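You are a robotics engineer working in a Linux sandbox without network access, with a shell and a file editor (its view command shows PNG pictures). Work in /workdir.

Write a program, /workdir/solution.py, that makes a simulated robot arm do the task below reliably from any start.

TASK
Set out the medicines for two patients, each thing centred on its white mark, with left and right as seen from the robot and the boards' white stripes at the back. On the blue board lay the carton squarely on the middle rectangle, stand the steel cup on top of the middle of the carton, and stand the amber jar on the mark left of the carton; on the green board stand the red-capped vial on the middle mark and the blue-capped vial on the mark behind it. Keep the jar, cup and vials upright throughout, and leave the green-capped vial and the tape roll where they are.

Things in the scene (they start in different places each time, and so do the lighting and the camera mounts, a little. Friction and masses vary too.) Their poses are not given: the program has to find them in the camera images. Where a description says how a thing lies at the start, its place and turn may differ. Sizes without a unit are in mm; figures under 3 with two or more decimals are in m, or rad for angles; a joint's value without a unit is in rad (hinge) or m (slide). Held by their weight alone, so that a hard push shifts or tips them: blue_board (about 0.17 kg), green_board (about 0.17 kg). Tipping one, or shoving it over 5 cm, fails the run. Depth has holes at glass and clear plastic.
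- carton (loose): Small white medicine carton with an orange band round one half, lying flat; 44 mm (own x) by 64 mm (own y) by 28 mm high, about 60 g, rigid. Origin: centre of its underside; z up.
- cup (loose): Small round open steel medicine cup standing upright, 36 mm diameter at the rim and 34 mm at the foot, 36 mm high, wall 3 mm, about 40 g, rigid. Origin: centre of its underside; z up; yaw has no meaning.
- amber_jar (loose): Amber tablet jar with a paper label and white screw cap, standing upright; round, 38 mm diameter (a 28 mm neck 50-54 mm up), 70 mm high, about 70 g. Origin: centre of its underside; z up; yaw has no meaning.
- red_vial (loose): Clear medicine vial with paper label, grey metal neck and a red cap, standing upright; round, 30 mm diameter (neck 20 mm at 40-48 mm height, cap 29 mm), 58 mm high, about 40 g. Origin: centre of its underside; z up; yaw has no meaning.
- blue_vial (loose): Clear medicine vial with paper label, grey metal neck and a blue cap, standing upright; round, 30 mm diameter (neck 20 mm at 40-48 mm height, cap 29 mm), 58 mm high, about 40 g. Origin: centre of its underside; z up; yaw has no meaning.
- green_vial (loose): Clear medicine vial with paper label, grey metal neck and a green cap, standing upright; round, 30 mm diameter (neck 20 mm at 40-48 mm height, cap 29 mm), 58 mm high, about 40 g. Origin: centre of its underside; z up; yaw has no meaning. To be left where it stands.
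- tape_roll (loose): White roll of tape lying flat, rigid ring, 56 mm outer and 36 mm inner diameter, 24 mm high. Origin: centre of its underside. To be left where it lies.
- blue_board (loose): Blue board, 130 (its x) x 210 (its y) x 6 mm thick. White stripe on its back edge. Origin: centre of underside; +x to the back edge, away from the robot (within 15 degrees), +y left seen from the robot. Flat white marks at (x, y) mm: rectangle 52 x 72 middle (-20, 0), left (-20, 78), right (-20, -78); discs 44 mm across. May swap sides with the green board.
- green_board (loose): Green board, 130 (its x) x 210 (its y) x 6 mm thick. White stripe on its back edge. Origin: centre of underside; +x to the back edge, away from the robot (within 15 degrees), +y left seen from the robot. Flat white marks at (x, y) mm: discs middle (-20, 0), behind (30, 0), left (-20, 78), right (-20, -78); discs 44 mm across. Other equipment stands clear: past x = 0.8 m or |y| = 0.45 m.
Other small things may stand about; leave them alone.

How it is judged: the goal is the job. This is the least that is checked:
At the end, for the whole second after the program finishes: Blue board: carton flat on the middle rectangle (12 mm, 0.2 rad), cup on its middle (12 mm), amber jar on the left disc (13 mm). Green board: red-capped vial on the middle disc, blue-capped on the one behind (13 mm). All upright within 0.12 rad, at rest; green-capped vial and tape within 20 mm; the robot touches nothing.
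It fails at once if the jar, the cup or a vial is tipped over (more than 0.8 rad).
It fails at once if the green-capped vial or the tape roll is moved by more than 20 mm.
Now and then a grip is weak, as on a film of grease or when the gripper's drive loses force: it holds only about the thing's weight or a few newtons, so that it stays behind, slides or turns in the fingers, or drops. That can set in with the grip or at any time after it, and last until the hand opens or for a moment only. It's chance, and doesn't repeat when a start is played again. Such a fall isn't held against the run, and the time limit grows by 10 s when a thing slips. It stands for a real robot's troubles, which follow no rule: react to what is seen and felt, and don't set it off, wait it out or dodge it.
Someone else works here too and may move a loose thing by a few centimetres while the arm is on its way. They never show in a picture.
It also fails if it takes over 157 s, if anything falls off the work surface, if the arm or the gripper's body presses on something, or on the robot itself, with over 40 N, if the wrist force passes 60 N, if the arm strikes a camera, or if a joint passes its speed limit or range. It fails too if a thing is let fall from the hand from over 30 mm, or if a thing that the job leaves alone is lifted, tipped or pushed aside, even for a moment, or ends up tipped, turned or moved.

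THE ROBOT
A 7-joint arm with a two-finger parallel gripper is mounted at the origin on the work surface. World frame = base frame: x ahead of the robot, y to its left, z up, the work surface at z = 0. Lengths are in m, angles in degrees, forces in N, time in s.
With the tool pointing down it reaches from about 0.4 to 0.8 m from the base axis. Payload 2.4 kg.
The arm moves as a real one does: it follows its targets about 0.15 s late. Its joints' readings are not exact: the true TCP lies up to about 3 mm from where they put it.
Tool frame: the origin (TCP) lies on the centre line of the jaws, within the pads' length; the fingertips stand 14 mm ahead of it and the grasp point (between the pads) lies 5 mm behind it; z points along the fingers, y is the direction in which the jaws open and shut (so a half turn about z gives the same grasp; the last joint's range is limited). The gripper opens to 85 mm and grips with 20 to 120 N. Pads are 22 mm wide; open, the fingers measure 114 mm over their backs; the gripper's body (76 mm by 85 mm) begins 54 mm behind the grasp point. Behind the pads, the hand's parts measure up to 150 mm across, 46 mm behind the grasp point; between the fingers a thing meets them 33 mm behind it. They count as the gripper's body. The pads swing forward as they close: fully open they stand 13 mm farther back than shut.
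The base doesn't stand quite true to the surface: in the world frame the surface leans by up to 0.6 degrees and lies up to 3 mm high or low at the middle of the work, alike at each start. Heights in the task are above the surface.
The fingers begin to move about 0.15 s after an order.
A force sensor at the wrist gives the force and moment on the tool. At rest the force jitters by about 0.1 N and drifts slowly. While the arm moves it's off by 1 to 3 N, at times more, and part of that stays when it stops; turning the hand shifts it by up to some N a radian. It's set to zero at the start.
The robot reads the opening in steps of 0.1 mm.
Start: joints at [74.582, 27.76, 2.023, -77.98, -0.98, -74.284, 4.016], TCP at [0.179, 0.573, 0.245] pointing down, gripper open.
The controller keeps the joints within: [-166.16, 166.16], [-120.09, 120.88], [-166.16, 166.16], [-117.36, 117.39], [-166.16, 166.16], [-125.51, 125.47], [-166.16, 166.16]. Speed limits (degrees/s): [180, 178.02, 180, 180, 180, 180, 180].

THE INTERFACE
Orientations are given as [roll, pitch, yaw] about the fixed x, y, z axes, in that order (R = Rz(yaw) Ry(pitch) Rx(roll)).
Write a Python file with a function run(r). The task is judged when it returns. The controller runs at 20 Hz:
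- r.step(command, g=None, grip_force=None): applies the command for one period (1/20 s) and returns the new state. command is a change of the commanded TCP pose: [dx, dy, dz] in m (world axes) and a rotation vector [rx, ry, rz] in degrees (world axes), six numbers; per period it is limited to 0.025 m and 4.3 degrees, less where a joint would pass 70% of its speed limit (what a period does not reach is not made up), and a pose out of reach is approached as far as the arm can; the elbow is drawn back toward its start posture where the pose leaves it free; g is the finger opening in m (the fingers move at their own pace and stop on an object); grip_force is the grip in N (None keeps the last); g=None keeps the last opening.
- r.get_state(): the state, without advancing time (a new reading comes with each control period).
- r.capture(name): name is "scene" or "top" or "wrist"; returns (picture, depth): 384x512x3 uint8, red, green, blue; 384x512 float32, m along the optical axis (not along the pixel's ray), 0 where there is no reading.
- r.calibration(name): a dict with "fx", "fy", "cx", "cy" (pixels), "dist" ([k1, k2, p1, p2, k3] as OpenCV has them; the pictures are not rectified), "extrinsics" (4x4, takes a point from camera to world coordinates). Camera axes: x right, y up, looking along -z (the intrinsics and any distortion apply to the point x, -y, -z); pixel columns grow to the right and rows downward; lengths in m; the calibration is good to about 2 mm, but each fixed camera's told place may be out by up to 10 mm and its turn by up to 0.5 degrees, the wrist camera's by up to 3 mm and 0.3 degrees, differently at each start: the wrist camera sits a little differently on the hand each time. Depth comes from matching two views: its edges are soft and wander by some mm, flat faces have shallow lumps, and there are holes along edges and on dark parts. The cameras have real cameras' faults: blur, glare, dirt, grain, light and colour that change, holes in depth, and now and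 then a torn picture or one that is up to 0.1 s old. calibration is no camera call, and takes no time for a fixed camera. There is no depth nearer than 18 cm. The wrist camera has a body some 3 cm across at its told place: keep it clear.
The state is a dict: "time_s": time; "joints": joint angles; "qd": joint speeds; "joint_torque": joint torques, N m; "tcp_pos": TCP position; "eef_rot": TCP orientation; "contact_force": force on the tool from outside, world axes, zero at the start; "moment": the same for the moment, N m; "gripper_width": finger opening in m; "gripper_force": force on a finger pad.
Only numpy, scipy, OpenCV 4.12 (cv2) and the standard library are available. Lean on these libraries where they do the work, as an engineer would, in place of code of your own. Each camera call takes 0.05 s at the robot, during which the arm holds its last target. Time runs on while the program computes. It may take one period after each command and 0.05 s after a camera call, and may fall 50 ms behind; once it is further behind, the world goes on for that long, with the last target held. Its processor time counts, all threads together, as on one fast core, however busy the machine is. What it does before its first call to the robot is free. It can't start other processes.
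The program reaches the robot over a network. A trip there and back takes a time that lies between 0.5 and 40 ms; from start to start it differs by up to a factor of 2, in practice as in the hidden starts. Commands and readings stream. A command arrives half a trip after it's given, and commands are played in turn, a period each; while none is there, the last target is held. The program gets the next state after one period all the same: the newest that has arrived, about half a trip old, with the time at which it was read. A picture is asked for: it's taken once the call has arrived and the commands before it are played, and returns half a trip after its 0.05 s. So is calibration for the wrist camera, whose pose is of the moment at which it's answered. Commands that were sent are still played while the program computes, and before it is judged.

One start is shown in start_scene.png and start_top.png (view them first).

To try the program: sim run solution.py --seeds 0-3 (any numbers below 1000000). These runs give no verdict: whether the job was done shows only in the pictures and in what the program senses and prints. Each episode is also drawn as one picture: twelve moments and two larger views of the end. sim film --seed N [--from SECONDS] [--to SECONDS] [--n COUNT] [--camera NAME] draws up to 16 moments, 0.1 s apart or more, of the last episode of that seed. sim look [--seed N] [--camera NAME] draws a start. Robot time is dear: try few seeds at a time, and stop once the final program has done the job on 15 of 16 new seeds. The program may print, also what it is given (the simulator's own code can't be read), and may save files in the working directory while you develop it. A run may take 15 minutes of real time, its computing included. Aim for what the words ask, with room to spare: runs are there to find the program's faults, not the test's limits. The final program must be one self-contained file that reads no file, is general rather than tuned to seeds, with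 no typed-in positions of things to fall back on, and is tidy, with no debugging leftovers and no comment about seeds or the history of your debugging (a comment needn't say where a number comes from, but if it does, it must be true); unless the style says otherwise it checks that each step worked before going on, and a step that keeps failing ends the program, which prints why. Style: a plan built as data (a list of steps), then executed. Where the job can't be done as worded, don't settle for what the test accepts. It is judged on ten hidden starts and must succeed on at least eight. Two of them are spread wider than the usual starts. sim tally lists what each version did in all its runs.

View /workdir/start_scene.png

View /workdir/start_top.png

```bash
cd /workdir; ls -la; sim --help; sim run --help; nproc; python3 -c "import sys,numpy,scipy,cv2;print(sys.version,numpy.__version__,scipy.__version__,cv2.__version__)"; python3 -c "import matplotlib"
```

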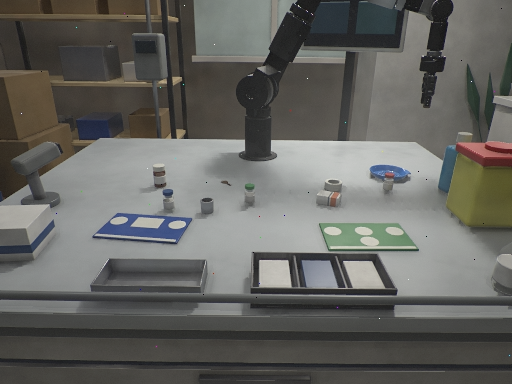

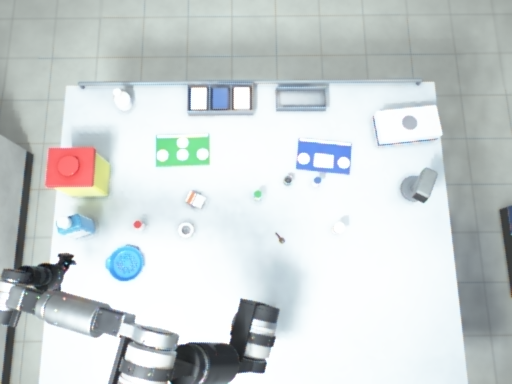

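```text
total 404
drwxr-xr-x  3 agent agent   4096 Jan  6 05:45 .
drwxr-xr-x 23 root  root    4096 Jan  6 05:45 ..
drwxr-xr-x  2 agent agent   4096 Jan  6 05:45 pics
-rw-r--r--  1 agent agent 236414 Jan  1  1970 start_scene.png
-rw-r--r--  1 agent agent 162823 Jan  1  1970 start_top.png
usage: sim [-h] {run,look,film,tally} ...

positional arguments:
  {run,look,film,tally}

options:
  -h, --help            show this help message and exit
usage: sim run [-h] [--seeds SEEDS] [--film] program

positional arguments:
  program

options:
  -h, --help     show this help message and exit
  --seeds SEEDS
  --film
4
3.13.15 (main, Aug  5 2026, 12:25:43) [GCC 15.3.0] 2.3.5 1.16.1 4.12.0
Traceback (most recent call last):
  File "<string>", line 1, in <module>
    import matplotlib
ModuleNotFoundError: No module named 'matplotlib'
```

```bash
cd /workdir; sim look --help; sim film --help; sim tally; for s in 1 2 3; do sim look --seed $s; done; sim look --seed 1 --camera wrist; ls pics
```

```text
usage: sim look [-h] [--seed SEED] [--camera CAMERA]

options:
  -h, --help       show this help message and exit
  --seed SEED
  --camera CAMERA
usage: sim film [-h] [--seed SEED] [--from START] [--to STOP] [--n N]
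                [--camera CAMERA]

options:
  -h, --help       show this help message and exit
  --seed SEED
  --from START
  --to STOP
  --n N
  --camera CAMERA
no runs yet
picture: /workdir/pics/look_1.png
picture: /workdir/pics/look_2.png
picture: /workdir/pics/look_3.png
picture: /workdir/pics/look_4.png
look_1.png
look_2.png
look_3.png
look_4.png
```

View /workdir/pics/look_1.png

View /workdir/pics/look_2.png

View /workdir/pics/look_4.png

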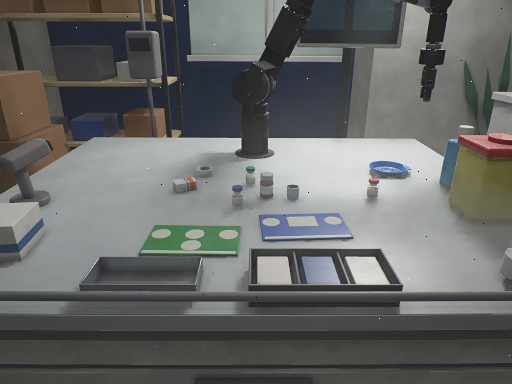

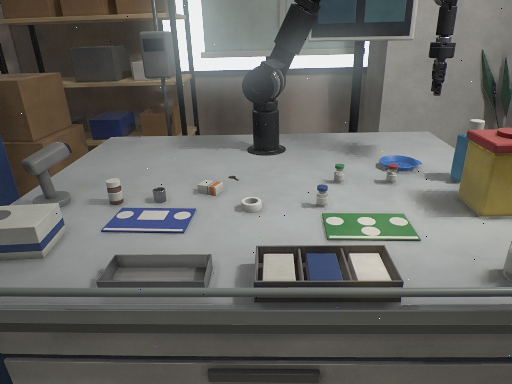

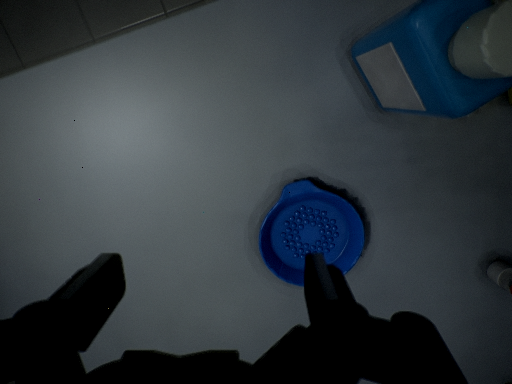

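```bash
cd /workdir; mkdir -p data; cat > probe.py <<'E'
import numpy as np, pickle
def run(r):
    np.set_printoptions(precision=4,suppress=True,linewidth=150)
    s=r.get_state(); print(s)
    out={}
    for n in ("scene","top","wrist"):
        c=r.calibration(n); print(n,c)
        out[n]=(r.capture(n),c)
    out['s']=s
    pickle.dump(out,open('/workdir/data/p0.pkl','wb'))
    for i in range(10):
        s=r.step([0.01,0,0.005,0,0,-1]); print(s['time_s'],s['tcp_pos'],s['eef_rot'])
    for i in range(10):
        s=r.step([0,0,0,0,0,0],g=0.0); print(s['time_s'],s['tcp_pos'],s['eef_rot'],s['gripper_width'],s['gripper_force'])
    for i in range(20):
        s=r.step([0,0,0,0,0,0],g=0.0); print(s['time_s'],s['gripper_width'],s['gripper_force'])
E
sim run probe.py --seeds 1
```

```text
seed 1: ran (3.53 s)
  peaks (forces smoothed over 0.04 s; joint_speed as a share of its limit): {'wrist_N': 1.37, 'joint_speed': 0.16}
  printed:
    {'time_s': 0.0, 'joints': array([ 74.5827,  27.8184,   2.0267, -78.0291,  -0.9745, -74.284 ,   4.0164]), 'qd': array([-0.1327, -0.0086,  0.1724,  0.1321,  0.0848,  0.1746,  0.0784]), 'joint_torque': array([ -0.2364, -34.9937,  -1.5843,  14.2924,  -0.5965,   0.0208,   0.034 ]), 'tcp_pos': array([0.1787, 0.5723, 0.2443]), 'eef_rot': array([-179.9999,    0.1147,   72.6597]), 'contact_force': array([0., 0., 0.]), 'moment': array([ 0.0063, -0.0144,  0.0043]), 'gripper_force': 0.0, 'gripper_width': 0.085396}
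    scene {'fx': 368.848, 'fy': 368.73066666666665, 'cx': 257.58, 'cy': 191.2493333333333, 'dist': array([ 0.0076, -0.0499, -0.0001, -0.0005,  0.0331]), 'extrinsics': array([[ 0.0062, -0.3769,  0.9262,  1.4426],
           [ 0.9999, -0.0072, -0.0097, -0.002 ],
           [ 0.0103,  0.9262,  0.3769,  0.4144],
           [ 0.    ,  0.    ,  0.    ,  1.    ]])}
    top {'fx': 429.77600000000007, 'fy': 429.77600000000007, 'cx': 255.5, 'cy': 191.5, 'dist': array([0., 0., 0., 0., 0.]), 'extrinsics': array([[-0.034 ,  0.9762, -0.2142,  0.1352],
           [-0.9994, -0.0357, -0.0043,  0.0014],
           [-0.0119,  0.2139,  0.9768,  1.6191],
           [ 0.    ,  0.    ,  0.    ,  1.    ]])}
    wrist {'fx': 314.144, 'fy': 313.744, 'cx': 261.82800000000003, 'cy': 194.684, 'dist': array([-0.0549,  0.0611, -0.    ,  0.001 , -0.0206]), 'extrinsics': array([[ 0.9542,  0.2854,  0.0896,  0.2219],
           [-0.2992,  0.9098,  0.2878,  0.6396],
           [ 0.0006, -0.3014,  0.9535,  0.3719],
           [ 0.    ,  0.    ,  0.    ,  1.    ]])}
    0.2583 [0.1787 0.5723 0.2443] [180.       0.1149  72.6598]
    0.3083 [0.179  0.5723 0.2445] [-179.9963    0.1306   72.6319]
    0.3583 [0.1817 0.572  0.2464] [-179.9999    0.2077   72.3717]
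    0.4083 [0.1876 0.5724 0.2502] [-179.9741    0.182    71.785 ]
    0.4583 [0.1964 0.5731 0.255 ] [-179.983     0.073    70.9234]
    0.5083 [0.2064 0.5734 0.26  ] [179.9892  -0.0051  69.9484]
    0.5583 [0.2166 0.5734 0.2649] [179.9735  -0.0304  68.9381]
    0.6083 [0.2267 0.5733 0.2698] [179.9679  -0.0297  67.9247]
    0.6583 [0.2368 0.5732 0.2747] [179.9668  -0.0251  66.9168]
    0.7083 [0.2468 0.5732 0.2796] [179.9664  -0.0228  65.9113]
    0.7583 [0.2568 0.5732 0.2846] [179.9667  -0.0227  64.9076] 0.085396 0.0
    0.8083 [0.2664 0.5734 0.2892] [179.9714  -0.0761  63.9686] 0.085396 0.0
    0.8583 [0.2734 0.5735 0.2924] [179.9825  -0.1607  63.2872] 0.085396 0.0
    0.9083 [0.2772 0.5731 0.2938] [179.9851  -0.138   62.8825] 0.081992 0.0
    0.9583 [0.2788 0.5723 0.2942] [179.9801  -0.0418  62.6701] 0.07547999999999999 0.0
    1.0083 [0.2792 0.5718 0.2944] [179.9942   0.0385  62.5914] 0.068672 0.0
    1.0583 [0.2788 0.5719 0.2944] [-179.9866    0.0801   62.6038] 0.061419999999999995 0.0
    1.1083 [0.2785 0.5722 0.2945] [-179.9862    0.0881   62.6497] 0.054167999999999994 0.0
    1.1583 [0.2782 0.5725 0.2945] [-179.9821    0.0847   62.6879] 0.046472 0.0
    1.2083 [0.278  0.5727 0.2946] [-179.9821    0.081    62.7084] 0.038776 0.0
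    1.2583 0.030931999999999998 0.0
    1.3083 0.02294 0.0
    1.3583 0.014948 0.0
    1.4083 0.007103999999999999 0.0
    1.4583 0.000592 0.0
    1.5083 0.0 0.0
    1.5583 0.0 0.0
    1.6083 0.0 0.0
    1.6583 0.0 0.0
    1.7083 0.0 0.0
    1.7583 0.0 0.0
    1.8083 0.0 0.0
    1.8583 0.0 0.0
    1.9083 0.0 0.0
    1.9583 0.0 0.0
    2.0083 0.0 0.0
    2.0583 0.0 0.0
    2.1083 0.0 0.0
    2.1583 0.0 0.0
    2.2083 0.0 0.0
seed 1 drawn, picture: /workdir/pics/film_1_1.png
1 run
```

```bash
cd /workdir; cat > viz.py <<'E'
import numpy as np, cv2, pickle
def cloud(d,c):
    K=np.array([[c['fx'],0,c['cx']],[0,c['fy'],c['cy']],[0,0,1]])
    u,v=np.meshgrid(np.arange(512.),np.arange(384.))
    n=cv2.undistortPoints(np.stack([u,v],-1).reshape(-1,1,2),K,np.array(c['dist'])).reshape(384,512,2)
    p=np.stack([n[...,0]*d,-n[...,1]*d,-d],-1)
    T=np.array(c['extrinsics'])
    return p@T[:3,:3].T+T[:3,3]
def hm(d,c,lo=-0.01,hi=0.08):
    P=cloud(d,c); z=np.clip((P[...,2]-lo)/(hi-lo),0,1)
    im=cv2.applyColorMap((z*255).astype(np.uint8),cv2.COLORMAP_TURBO); im[d==0]=0
    return im
E
python3 -c "
from viz import *
o=pickle.load(open('data/p0.pkl','rb'))
rows=[]
for n in ('scene','top','wrist'):
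    (im,d),c=o[n]
    rows.append(np.hstack([im[...,::-1],hm(d,c)]))
cv2.imwrite('pics/a.png',cv2.resize(np.vstack(rows),None,fx=1.4,fy=1.4))
"
```

View /workdir/pics/a.png

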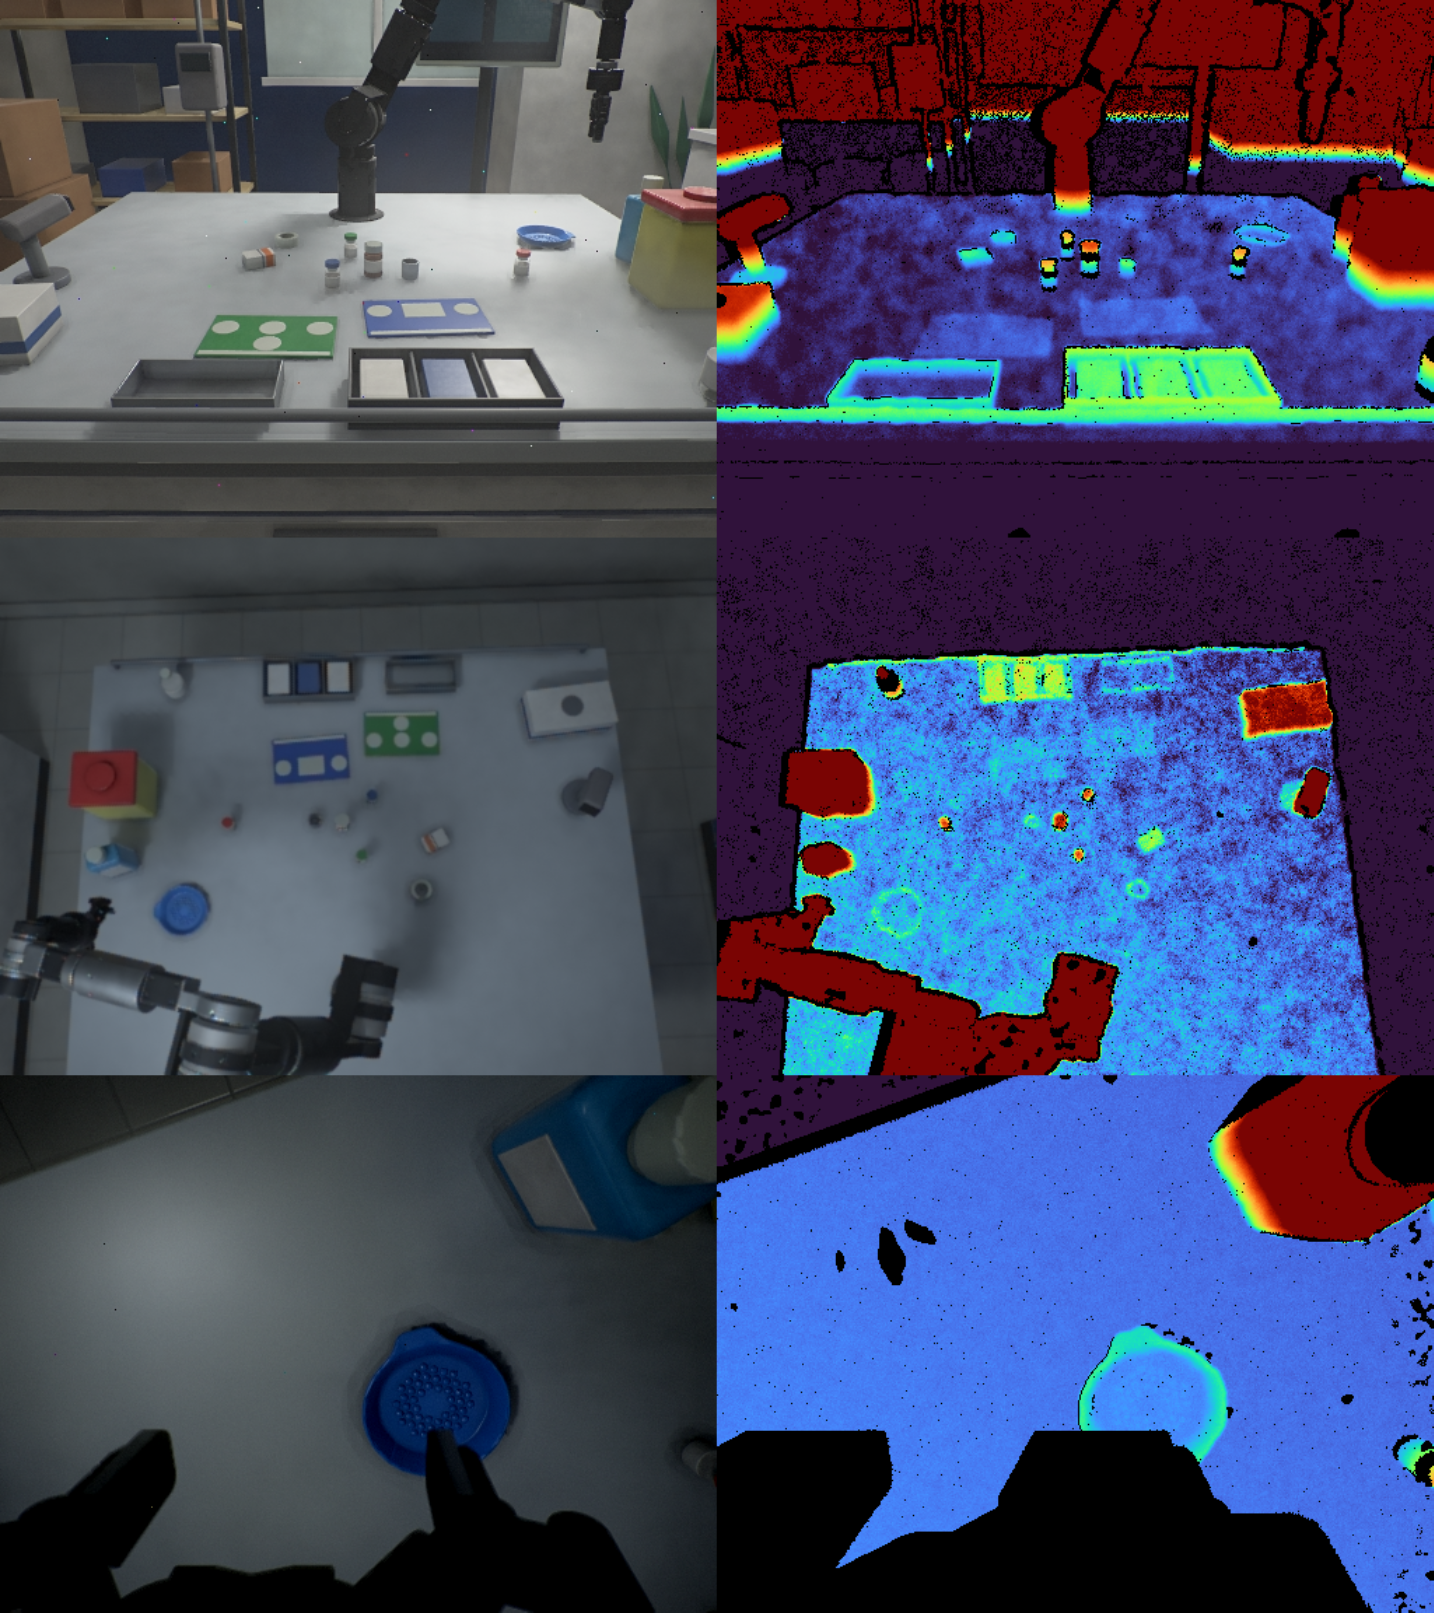

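```bash
cd /workdir; cat > probe2.py <<'E'
import numpy as np, pickle, cv2, time, os
from scipy.spatial.transform import Rotation as Rot
def cloud(d,c):
    K=np.array([[c['fx'],0,c['cx']],[0,c['fy'],c['cy']],[0,0,1]])
    u,v=np.meshgrid(np.arange(512.),np.arange(384.))
    n=cv2.undistortPoints(np.stack([u,v],-1).reshape(-1,1,2),K,np.array(c['dist'])).reshape(384,512,2)
    p=np.stack([n[...,0]*d,-n[...,1]*d,-d],-1)
    T=np.array(c['extrinsics'])
    return p@T[:3,:3].T+T[:3,3]
def run(r):
    np.set_printoptions(precision=4,suppress=True,linewidth=150)
    s=r.get_state()
    st={'p':s['tcp_pos'].copy(),'yaw':s['eef_rot'][2]}
    out=[]
    def cap(n,tag):
        im,d=r.capture(n); c=r.calibration(n); out.append(dict(cam=n,tag=tag,im=im,d=d,c=c,s=r.get_state()))
    def go(p,yaw):
        p=np.array(p); d=p-st['p']; dy=yaw-st['yaw']
        n=int(max(np.linalg.norm(d)/0.35,abs(dy)/70,0.3)*1.57*20)+1
        f=(1-np.cos(np.linspace(0,np.pi,n+1)))/2
        for a in np.diff(f): r.step([*(d*a),0,0,dy*a])
        for i in range(7): s=r.step([0]*6)
        st['p']=p; st['yaw']=yaw
        print(round(s['time_s'],2),p,(s['tcp_pos']-p)*1000,s['eef_rot'],s['joints'].round(0),s['contact_force'])
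    cap('top','t');cap('scene','s')
    for p in [(0.48,0.24),(0.70,0.17),(0.70,-0.17),(0.48,-0.24),(0.48,0)]:
        go((*p,0.28),0); cap('wrist','survey')
    H=np.zeros((120,220),np.uint8)
    for o in out[2:]:
        P=cloud(o['d'],o['c'])[o['d']>0]; P=P[(P[:,2]>0.02)&(P[:,2]<0.08)&(P[:,0]>0.25)&(P[:,0]<0.72)&(abs(P[:,1])<0.43)]
        H[((P[:,0]-0.25)/0.004).astype(int),((P[:,1]+0.44)/0.004).astype(int)]=1
    n,l,stt,ce=cv2.connectedComponentsWithStats(H)
    L=[(0.252+c[1]*0.004,-0.438+c[0]*0.004) for c,a in zip(ce[1:],stt[1:,4]) if a>25]
    L.sort(key=lambda p:p[1])
    for i,p in enumerate(L):
        go((*p,0.135),0); cap('wrist','close')
    pickle.dump(out,open('/workdir/data/s%d.pkl'%(time.time()*1000%1e9),'wb'))
E
sim run probe2.py --seeds 1-4; ls data
```

```text
seed 1: ran (19.37 s, 0.08 s of it while the program computed)
  peaks (forces smoothed over 0.04 s; joint_speed as a share of its limit): {'wrist_N': 1.54, 'joint_speed': 0.68}
  printed:
    2.52 [0.48 0.24 0.28] [0.3478 1.2664 0.7377] [-179.9763    0.0089    0.0424] [ 41.  22. -15. -82.   6. -76.  26.] [-2.9177  0.5347  0.005 ]
    4.01 [0.7  0.17 0.28] [-0.286   0.3658 -0.0052] [179.9735   0.0988   0.0119] [ 17.  46.  -1. -44.   1. -91.  16.] [-3.11    0.4632 -0.304 ]
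    5.99 [ 0.7  -0.17  0.28] [0.4116 1.4763 0.7566] [-179.9856    0.0113    0.1196] [-12.  45.   3. -45.  -2. -91. -10.] [-3.2977  0.0837  0.0214]
    7.47 [ 0.48 -0.24  0.28] [ 0.4242 -0.0791  0.6762] [179.9833   0.0515  -0.052 ] [-19.  20.  -5. -85.   2. -76. -24.] [-3.0393  0.0146  0.1716]
    9.01 [0.48 0.   0.28] [-0.356   0.1373  1.2336] [179.976   -0.0133   0.0359] [  3.  11.   2. -95.  -0. -73.   4.] [-3.0029  0.0435 -0.1382]
    10.78 [ 0.3864 -0.213   0.135 ] [0.6371 0.7216 1.5425] [179.9743  -0.0554   0.0484] [ -16.   18.  -10. -110.    4.  -52.  -28.] [-2.705   0.133  -0.1706]
    11.81 [ 0.2706 -0.1653  0.135 ] [22.5987 -7.4948 -2.3884] [-179.5815    0.4093   -0.0234] [  20.   23.  -52. -117.   24.  -51.  -45.] [-2.8612  0.1393 -0.3003]
    13.44 [ 0.511  -0.0499  0.135 ] [22.5964 -7.5028 -1.9113] [-179.5763    0.4305   -0.0473] [ 19.  37. -32. -89.  22. -60. -19.] [-2.8358 -0.0585  0.1517]
    14.62 [ 0.3508 -0.0199  0.135 ] [23.5239 -7.561  -1.8275] [-179.5681    0.3555   -0.0448] [  32.   19.  -36. -115.   15.  -50.  -12.] [-2.6726  0.3176 -0.1318]
    15.56 [0.442 0.027 0.135] [21.4695 -8.2043 -2.5782] [-179.6257    0.4959   -0.1064] [  29.   28.  -29. -102.   16.  -55.   -7.] [-2.8353 -0.1317 -0.0441]
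    16.49 [0.4557 0.1086 0.135 ] [22.6234 -7.7639 -2.0855] [-179.6148    0.4207   -0.0293] [  33.   28.  -22. -100.   13.  -55.    5.] [-2.81    0.0292  0.0042]
    17.98 [0.4526 0.3408 0.135 ] [22.0897 -8.0859 -2.6721] [-179.6442    0.4515   -0.0509] [ 45.  34. -10. -87.   7. -60.  33.] [-2.8519  0.173   0.0257]
seed 2: ran (20.09 s, 0.09 s of it while the program computed)
  peaks (forces smoothed over 0.04 s; joint_speed as a share of its limit): {'wrist_N': 1.34, 'joint_speed': 0.33}; upsets: ['carton was moved 19 mm at 12.3 s']
  printed:
    2.52 [0.48 0.24 0.28] [0.3516 1.2627 0.7367] [-179.9764    0.0086    0.0421] [ 41.  22. -15. -82.   6. -76.  26.] [-0.9525 -0.458  -0.0859]
    4.01 [0.7  0.17 0.28] [-0.2849  0.3655 -0.0054] [179.9738   0.0988   0.0119] [ 17.  46.  -1. -44.   1. -91.  16.] [-0.6117 -0.3947 -0.0068]
    6.0 [ 0.7  -0.17  0.28] [0.4133 1.4737 0.7544] [-179.9858    0.0114    0.1196] [-12.  45.   3. -45.  -2. -91. -10.] [-0.9987 -0.4795  0.0799]
    7.48 [ 0.48 -0.24  0.28] [ 0.4263 -0.0808  0.6772] [179.9832   0.0513  -0.052 ] [-19.  20.  -5. -85.   2. -76. -24.] [-1.0019 -0.5208 -0.1877]
    9.02 [0.48 0.   0.28] [-0.3547  0.1317  1.2344] [179.9758  -0.0137   0.0357] [  3.  11.   2. -95.  -0. -73.   4.] [-0.9274 -0.733   0.136 ]
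    11.54 [ 0.4982 -0.4212  0.135 ] [0.4101 1.0015 0.9161] [-179.9904    0.0085    0.0684] [-36.  40.  -1. -75.   1. -65. -38.] [-0.9513 -0.77    0.1203]
    12.53 [ 0.4852 -0.3084  0.135 ] [ 0.5722 -0.4586  1.0191] [179.9787  -0.0008   0.0024] [-28.  31.  -2. -90.   1. -59. -30.] [-0.7017 -0.9938 -0.062 ]
    13.66 [ 0.4238 -0.1688  0.135 ] [ 0.677  -0.7011  1.309 ] [179.9586  -0.0479  -0.048 ] [ -14.   19.   -4. -109.    2.  -52.  -19.] [-0.7821 -0.5104  0.016 ]
    14.9 [ 0.5452 -0.039   0.135 ] [-0.3935  0.3708  0.9758] [-179.9709    0.0087    0.0083] [ -1.  27.   1. -96.  -1. -57.  -0.] [-0.9672 -0.665  -0.0921]
    16.23 [0.5313 0.1545 0.135 ] [0.1176 0.0458 0.9365] [179.9768   0.0033   0.0402] [ 18.  28.   3. -95.  -1. -57.  21.] [-0.6405 -0.8973  0.1598]
    17.52 [0.3684 0.2279 0.135 ] [0.9267 0.1202 1.3585] [-179.9824   -0.0387   -0.0535] [  37.   15.   -0. -114.    0.  -51.   36.] [-0.7844 -0.6234 -0.0779]
    18.7 [0.3741 0.3893 0.135 ] [-0.2251 -0.0039  1.0104] [179.9913  -0.0027   0.0492] [ 47.  26.   3. -97.  -2. -57.  51.] [-0.8519 -0.8343  0.141 ]
seed 3: ran (18.67 s, 0.1 s of it while the program computed)
  peaks (forces smoothed over 0.04 s; joint_speed as a share of its limit): {'wrist_N': 1.26, 'joint_speed': 0.48}; upsets: ['carton was moved 25 mm at 10.3 s']
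  printed:
    2.54 [0.48 0.24 0.28] [0.3085 1.2332 0.6707] [-179.9792    0.0161    0.0405] [ 41.  22. -15. -82.   6. -76.  26.] [-0.0782 -1.053  -0.3998]
    4.05 [0.7  0.17 0.28] [-0.2976  0.2889 -0.0736] [179.9717   0.1045   0.0061] [ 17.  46.  -1. -44.   1. -91.  16.] [-0.0842 -0.8983 -0.2844]
    6.06 [ 0.7  -0.17  0.28] [0.3847 1.4645 0.7627] [-179.9852    0.0122    0.1165] [-12.  45.   3. -45.  -2. -91. -10.] [-0.0383 -0.8222 -0.3064]
    7.56 [ 0.48 -0.24  0.28] [ 0.4526 -0.0766  0.7174] [179.9797   0.0487  -0.0507] [-19.  20.  -5. -85.   2. -76. -24.] [ 0.1608 -1.2059 -0.5681]
    9.12 [0.48 0.   0.28] [-0.3314  0.1963  1.265 ] [179.9787  -0.0179   0.0447] [  3.  11.   2. -95.  -0. -73.   4.] [ 0.3946 -1.0339 -0.3761]
    11.47 [ 0.39   -0.3612  0.135 ] [0.4197 1.1001 0.7216] [-179.9494    0.0093    0.0518] [-33.  28.  -8. -96.   4. -56. -42.] [-0.1501 -0.7796 -0.6372]
    12.63 [ 0.3814 -0.2117  0.135 ] [ 0.7972 -0.1864  1.2142] [179.9912  -0.0532   0.0047] [ -18.   17.   -7. -112.    3.  -51.  -27.] [ 0.1239 -0.8797 -0.5511]
    13.84 [ 0.5045 -0.1071  0.135 ] [-0.7082 -0.4272  1.0326] [179.9761   0.0119  -0.0594] [  -7.   25.   -2. -100.    1.  -55.   -9.] [-0.025  -1.0764 -0.2286]
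    15.09 [0.455 0.064 0.135] [0.3927 0.1825 1.134 ] [179.9689  -0.0036   0.0756] [  13.   18.   -1. -109.    0.  -52.   12.] [-0.0803 -1.2313 -0.4451]
    16.05 [0.3711 0.101  0.135 ] [0.1063 1.2447 1.2676] [-179.9636   -0.0224    0.14  ] [  37.   14.  -18. -117.    6.  -50.   15.] [ 0.0727 -1.0329 -0.4808]
    17.26 [0.4459 0.2388 0.135 ] [-0.7771 -0.031  -0.0107] [179.9403   0.1062   0.0017] [  41.   26.  -11. -100.    6.  -55.   27.] [ 0.3255 -1.0013 -0.4278]
seed 4: ran (19.84 s, 0.12 s of it while the program computed)
  peaks (forces smoothed over 0.04 s; joint_speed as a share of its limit): {'wrist_N': 1.52, 'joint_speed': 0.33}
  printed:
    2.52 [0.48 0.24 0.28] [0.3484 1.262  0.7376] [-179.9764    0.0089    0.0416] [ 41.  22. -15. -82.   6. -76.  26.] [0.1205 2.5033 0.1431]
    4.01 [0.7  0.17 0.28] [-0.2861  0.3652 -0.0065] [179.9737   0.0989   0.0116] [ 17.  46.  -1. -44.   1. -91.  16.] [ 0.1723  2.2487 -0.2065]
    5.99 [ 0.7  -0.17  0.28] [0.4114 1.4754 0.7535] [-179.9856    0.0115    0.1194] [-12.  45.   3. -45.  -2. -91. -10.] [ 0.1932  2.2669 -0.037 ]
    7.47 [ 0.48 -0.24  0.28] [ 0.4295 -0.0789  0.676 ] [179.9831   0.0511  -0.0516] [-19.  20.  -5. -85.   2. -76. -24.] [ 0.4313  2.302  -0.2108]
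    9.0 [0.48 0.   0.28] [-0.3545  0.1337  1.2342] [179.9759  -0.0137   0.0356] [  3.  11.   2. -95.  -0. -73.   4.] [ 0.4395  1.9523 -0.0615]
    11.26 [ 0.4893 -0.3446  0.135 ] [0.3223 1.0835 0.9836] [-179.9837    0.0128    0.0798] [-30.  34.  -3. -85.   2. -61. -33.] [0.1652 2.4024 0.252 ]
    12.44 [ 0.3705 -0.2342  0.135 ] [ 1.1605 -0.4807  1.2457] [179.9471  -0.045    0.0241] [ -22.   17.   -7. -111.    3.  -51.  -30.] [0.2459 2.2871 0.0093]
    13.93 [ 0.5518 -0.1021  0.135 ] [-0.4208  0.0569  1.1308] [-179.9883   -0.0039   -0.0447] [ -7.  29.   0. -93.  -0. -58.  -7.] [ 0.4002  2.2292 -0.0354]
    15.0 [ 0.4235 -0.0431  0.135 ] [1.3041 0.1356 1.1946] [179.9737  -0.0286   0.0251] [   2.   15.   -4. -114.    1.  -51.   -2.] [ 0.3617  1.9797 -0.0679]
    15.93 [0.5052 0.0169 0.135 ] [-0.7616  0.2986  0.6119] [-179.9708    0.0533   -0.0096] [   7.   23.   -1. -102.    1.  -55.    5.] [ 0.276   2.2163 -0.0012]
    17.52 [0.4178 0.2559 0.135 ] [ 0.3546 -0.2291  0.9978] [179.9463  -0.0311   0.0303] [  34.   21.    2. -105.   -1.  -54.   36.] [0.5161 2.4435 0.0802]
    18.45 [0.3598 0.2981 0.135 ] [0.2791 0.4675 1.1451] [-179.9897    0.0029    0.0243] [  43.   19.    1. -109.   -0.  -53.   44.] [0.2298 2.077  0.0791]
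seed 1 drawn, picture: /workdir/pics/film_5_1.png
seed 2 drawn, picture: /workdir/pics/film_5_2.png
seed 3 drawn, picture: /workdir/pics/film_5_3.png
seed 4 drawn, picture: /workdir/pics/film_5_4.png
4 run
p0.pkl
s214459195.pkl
s214460798.pkl
s214461708.pkl
s214462137.pkl
```

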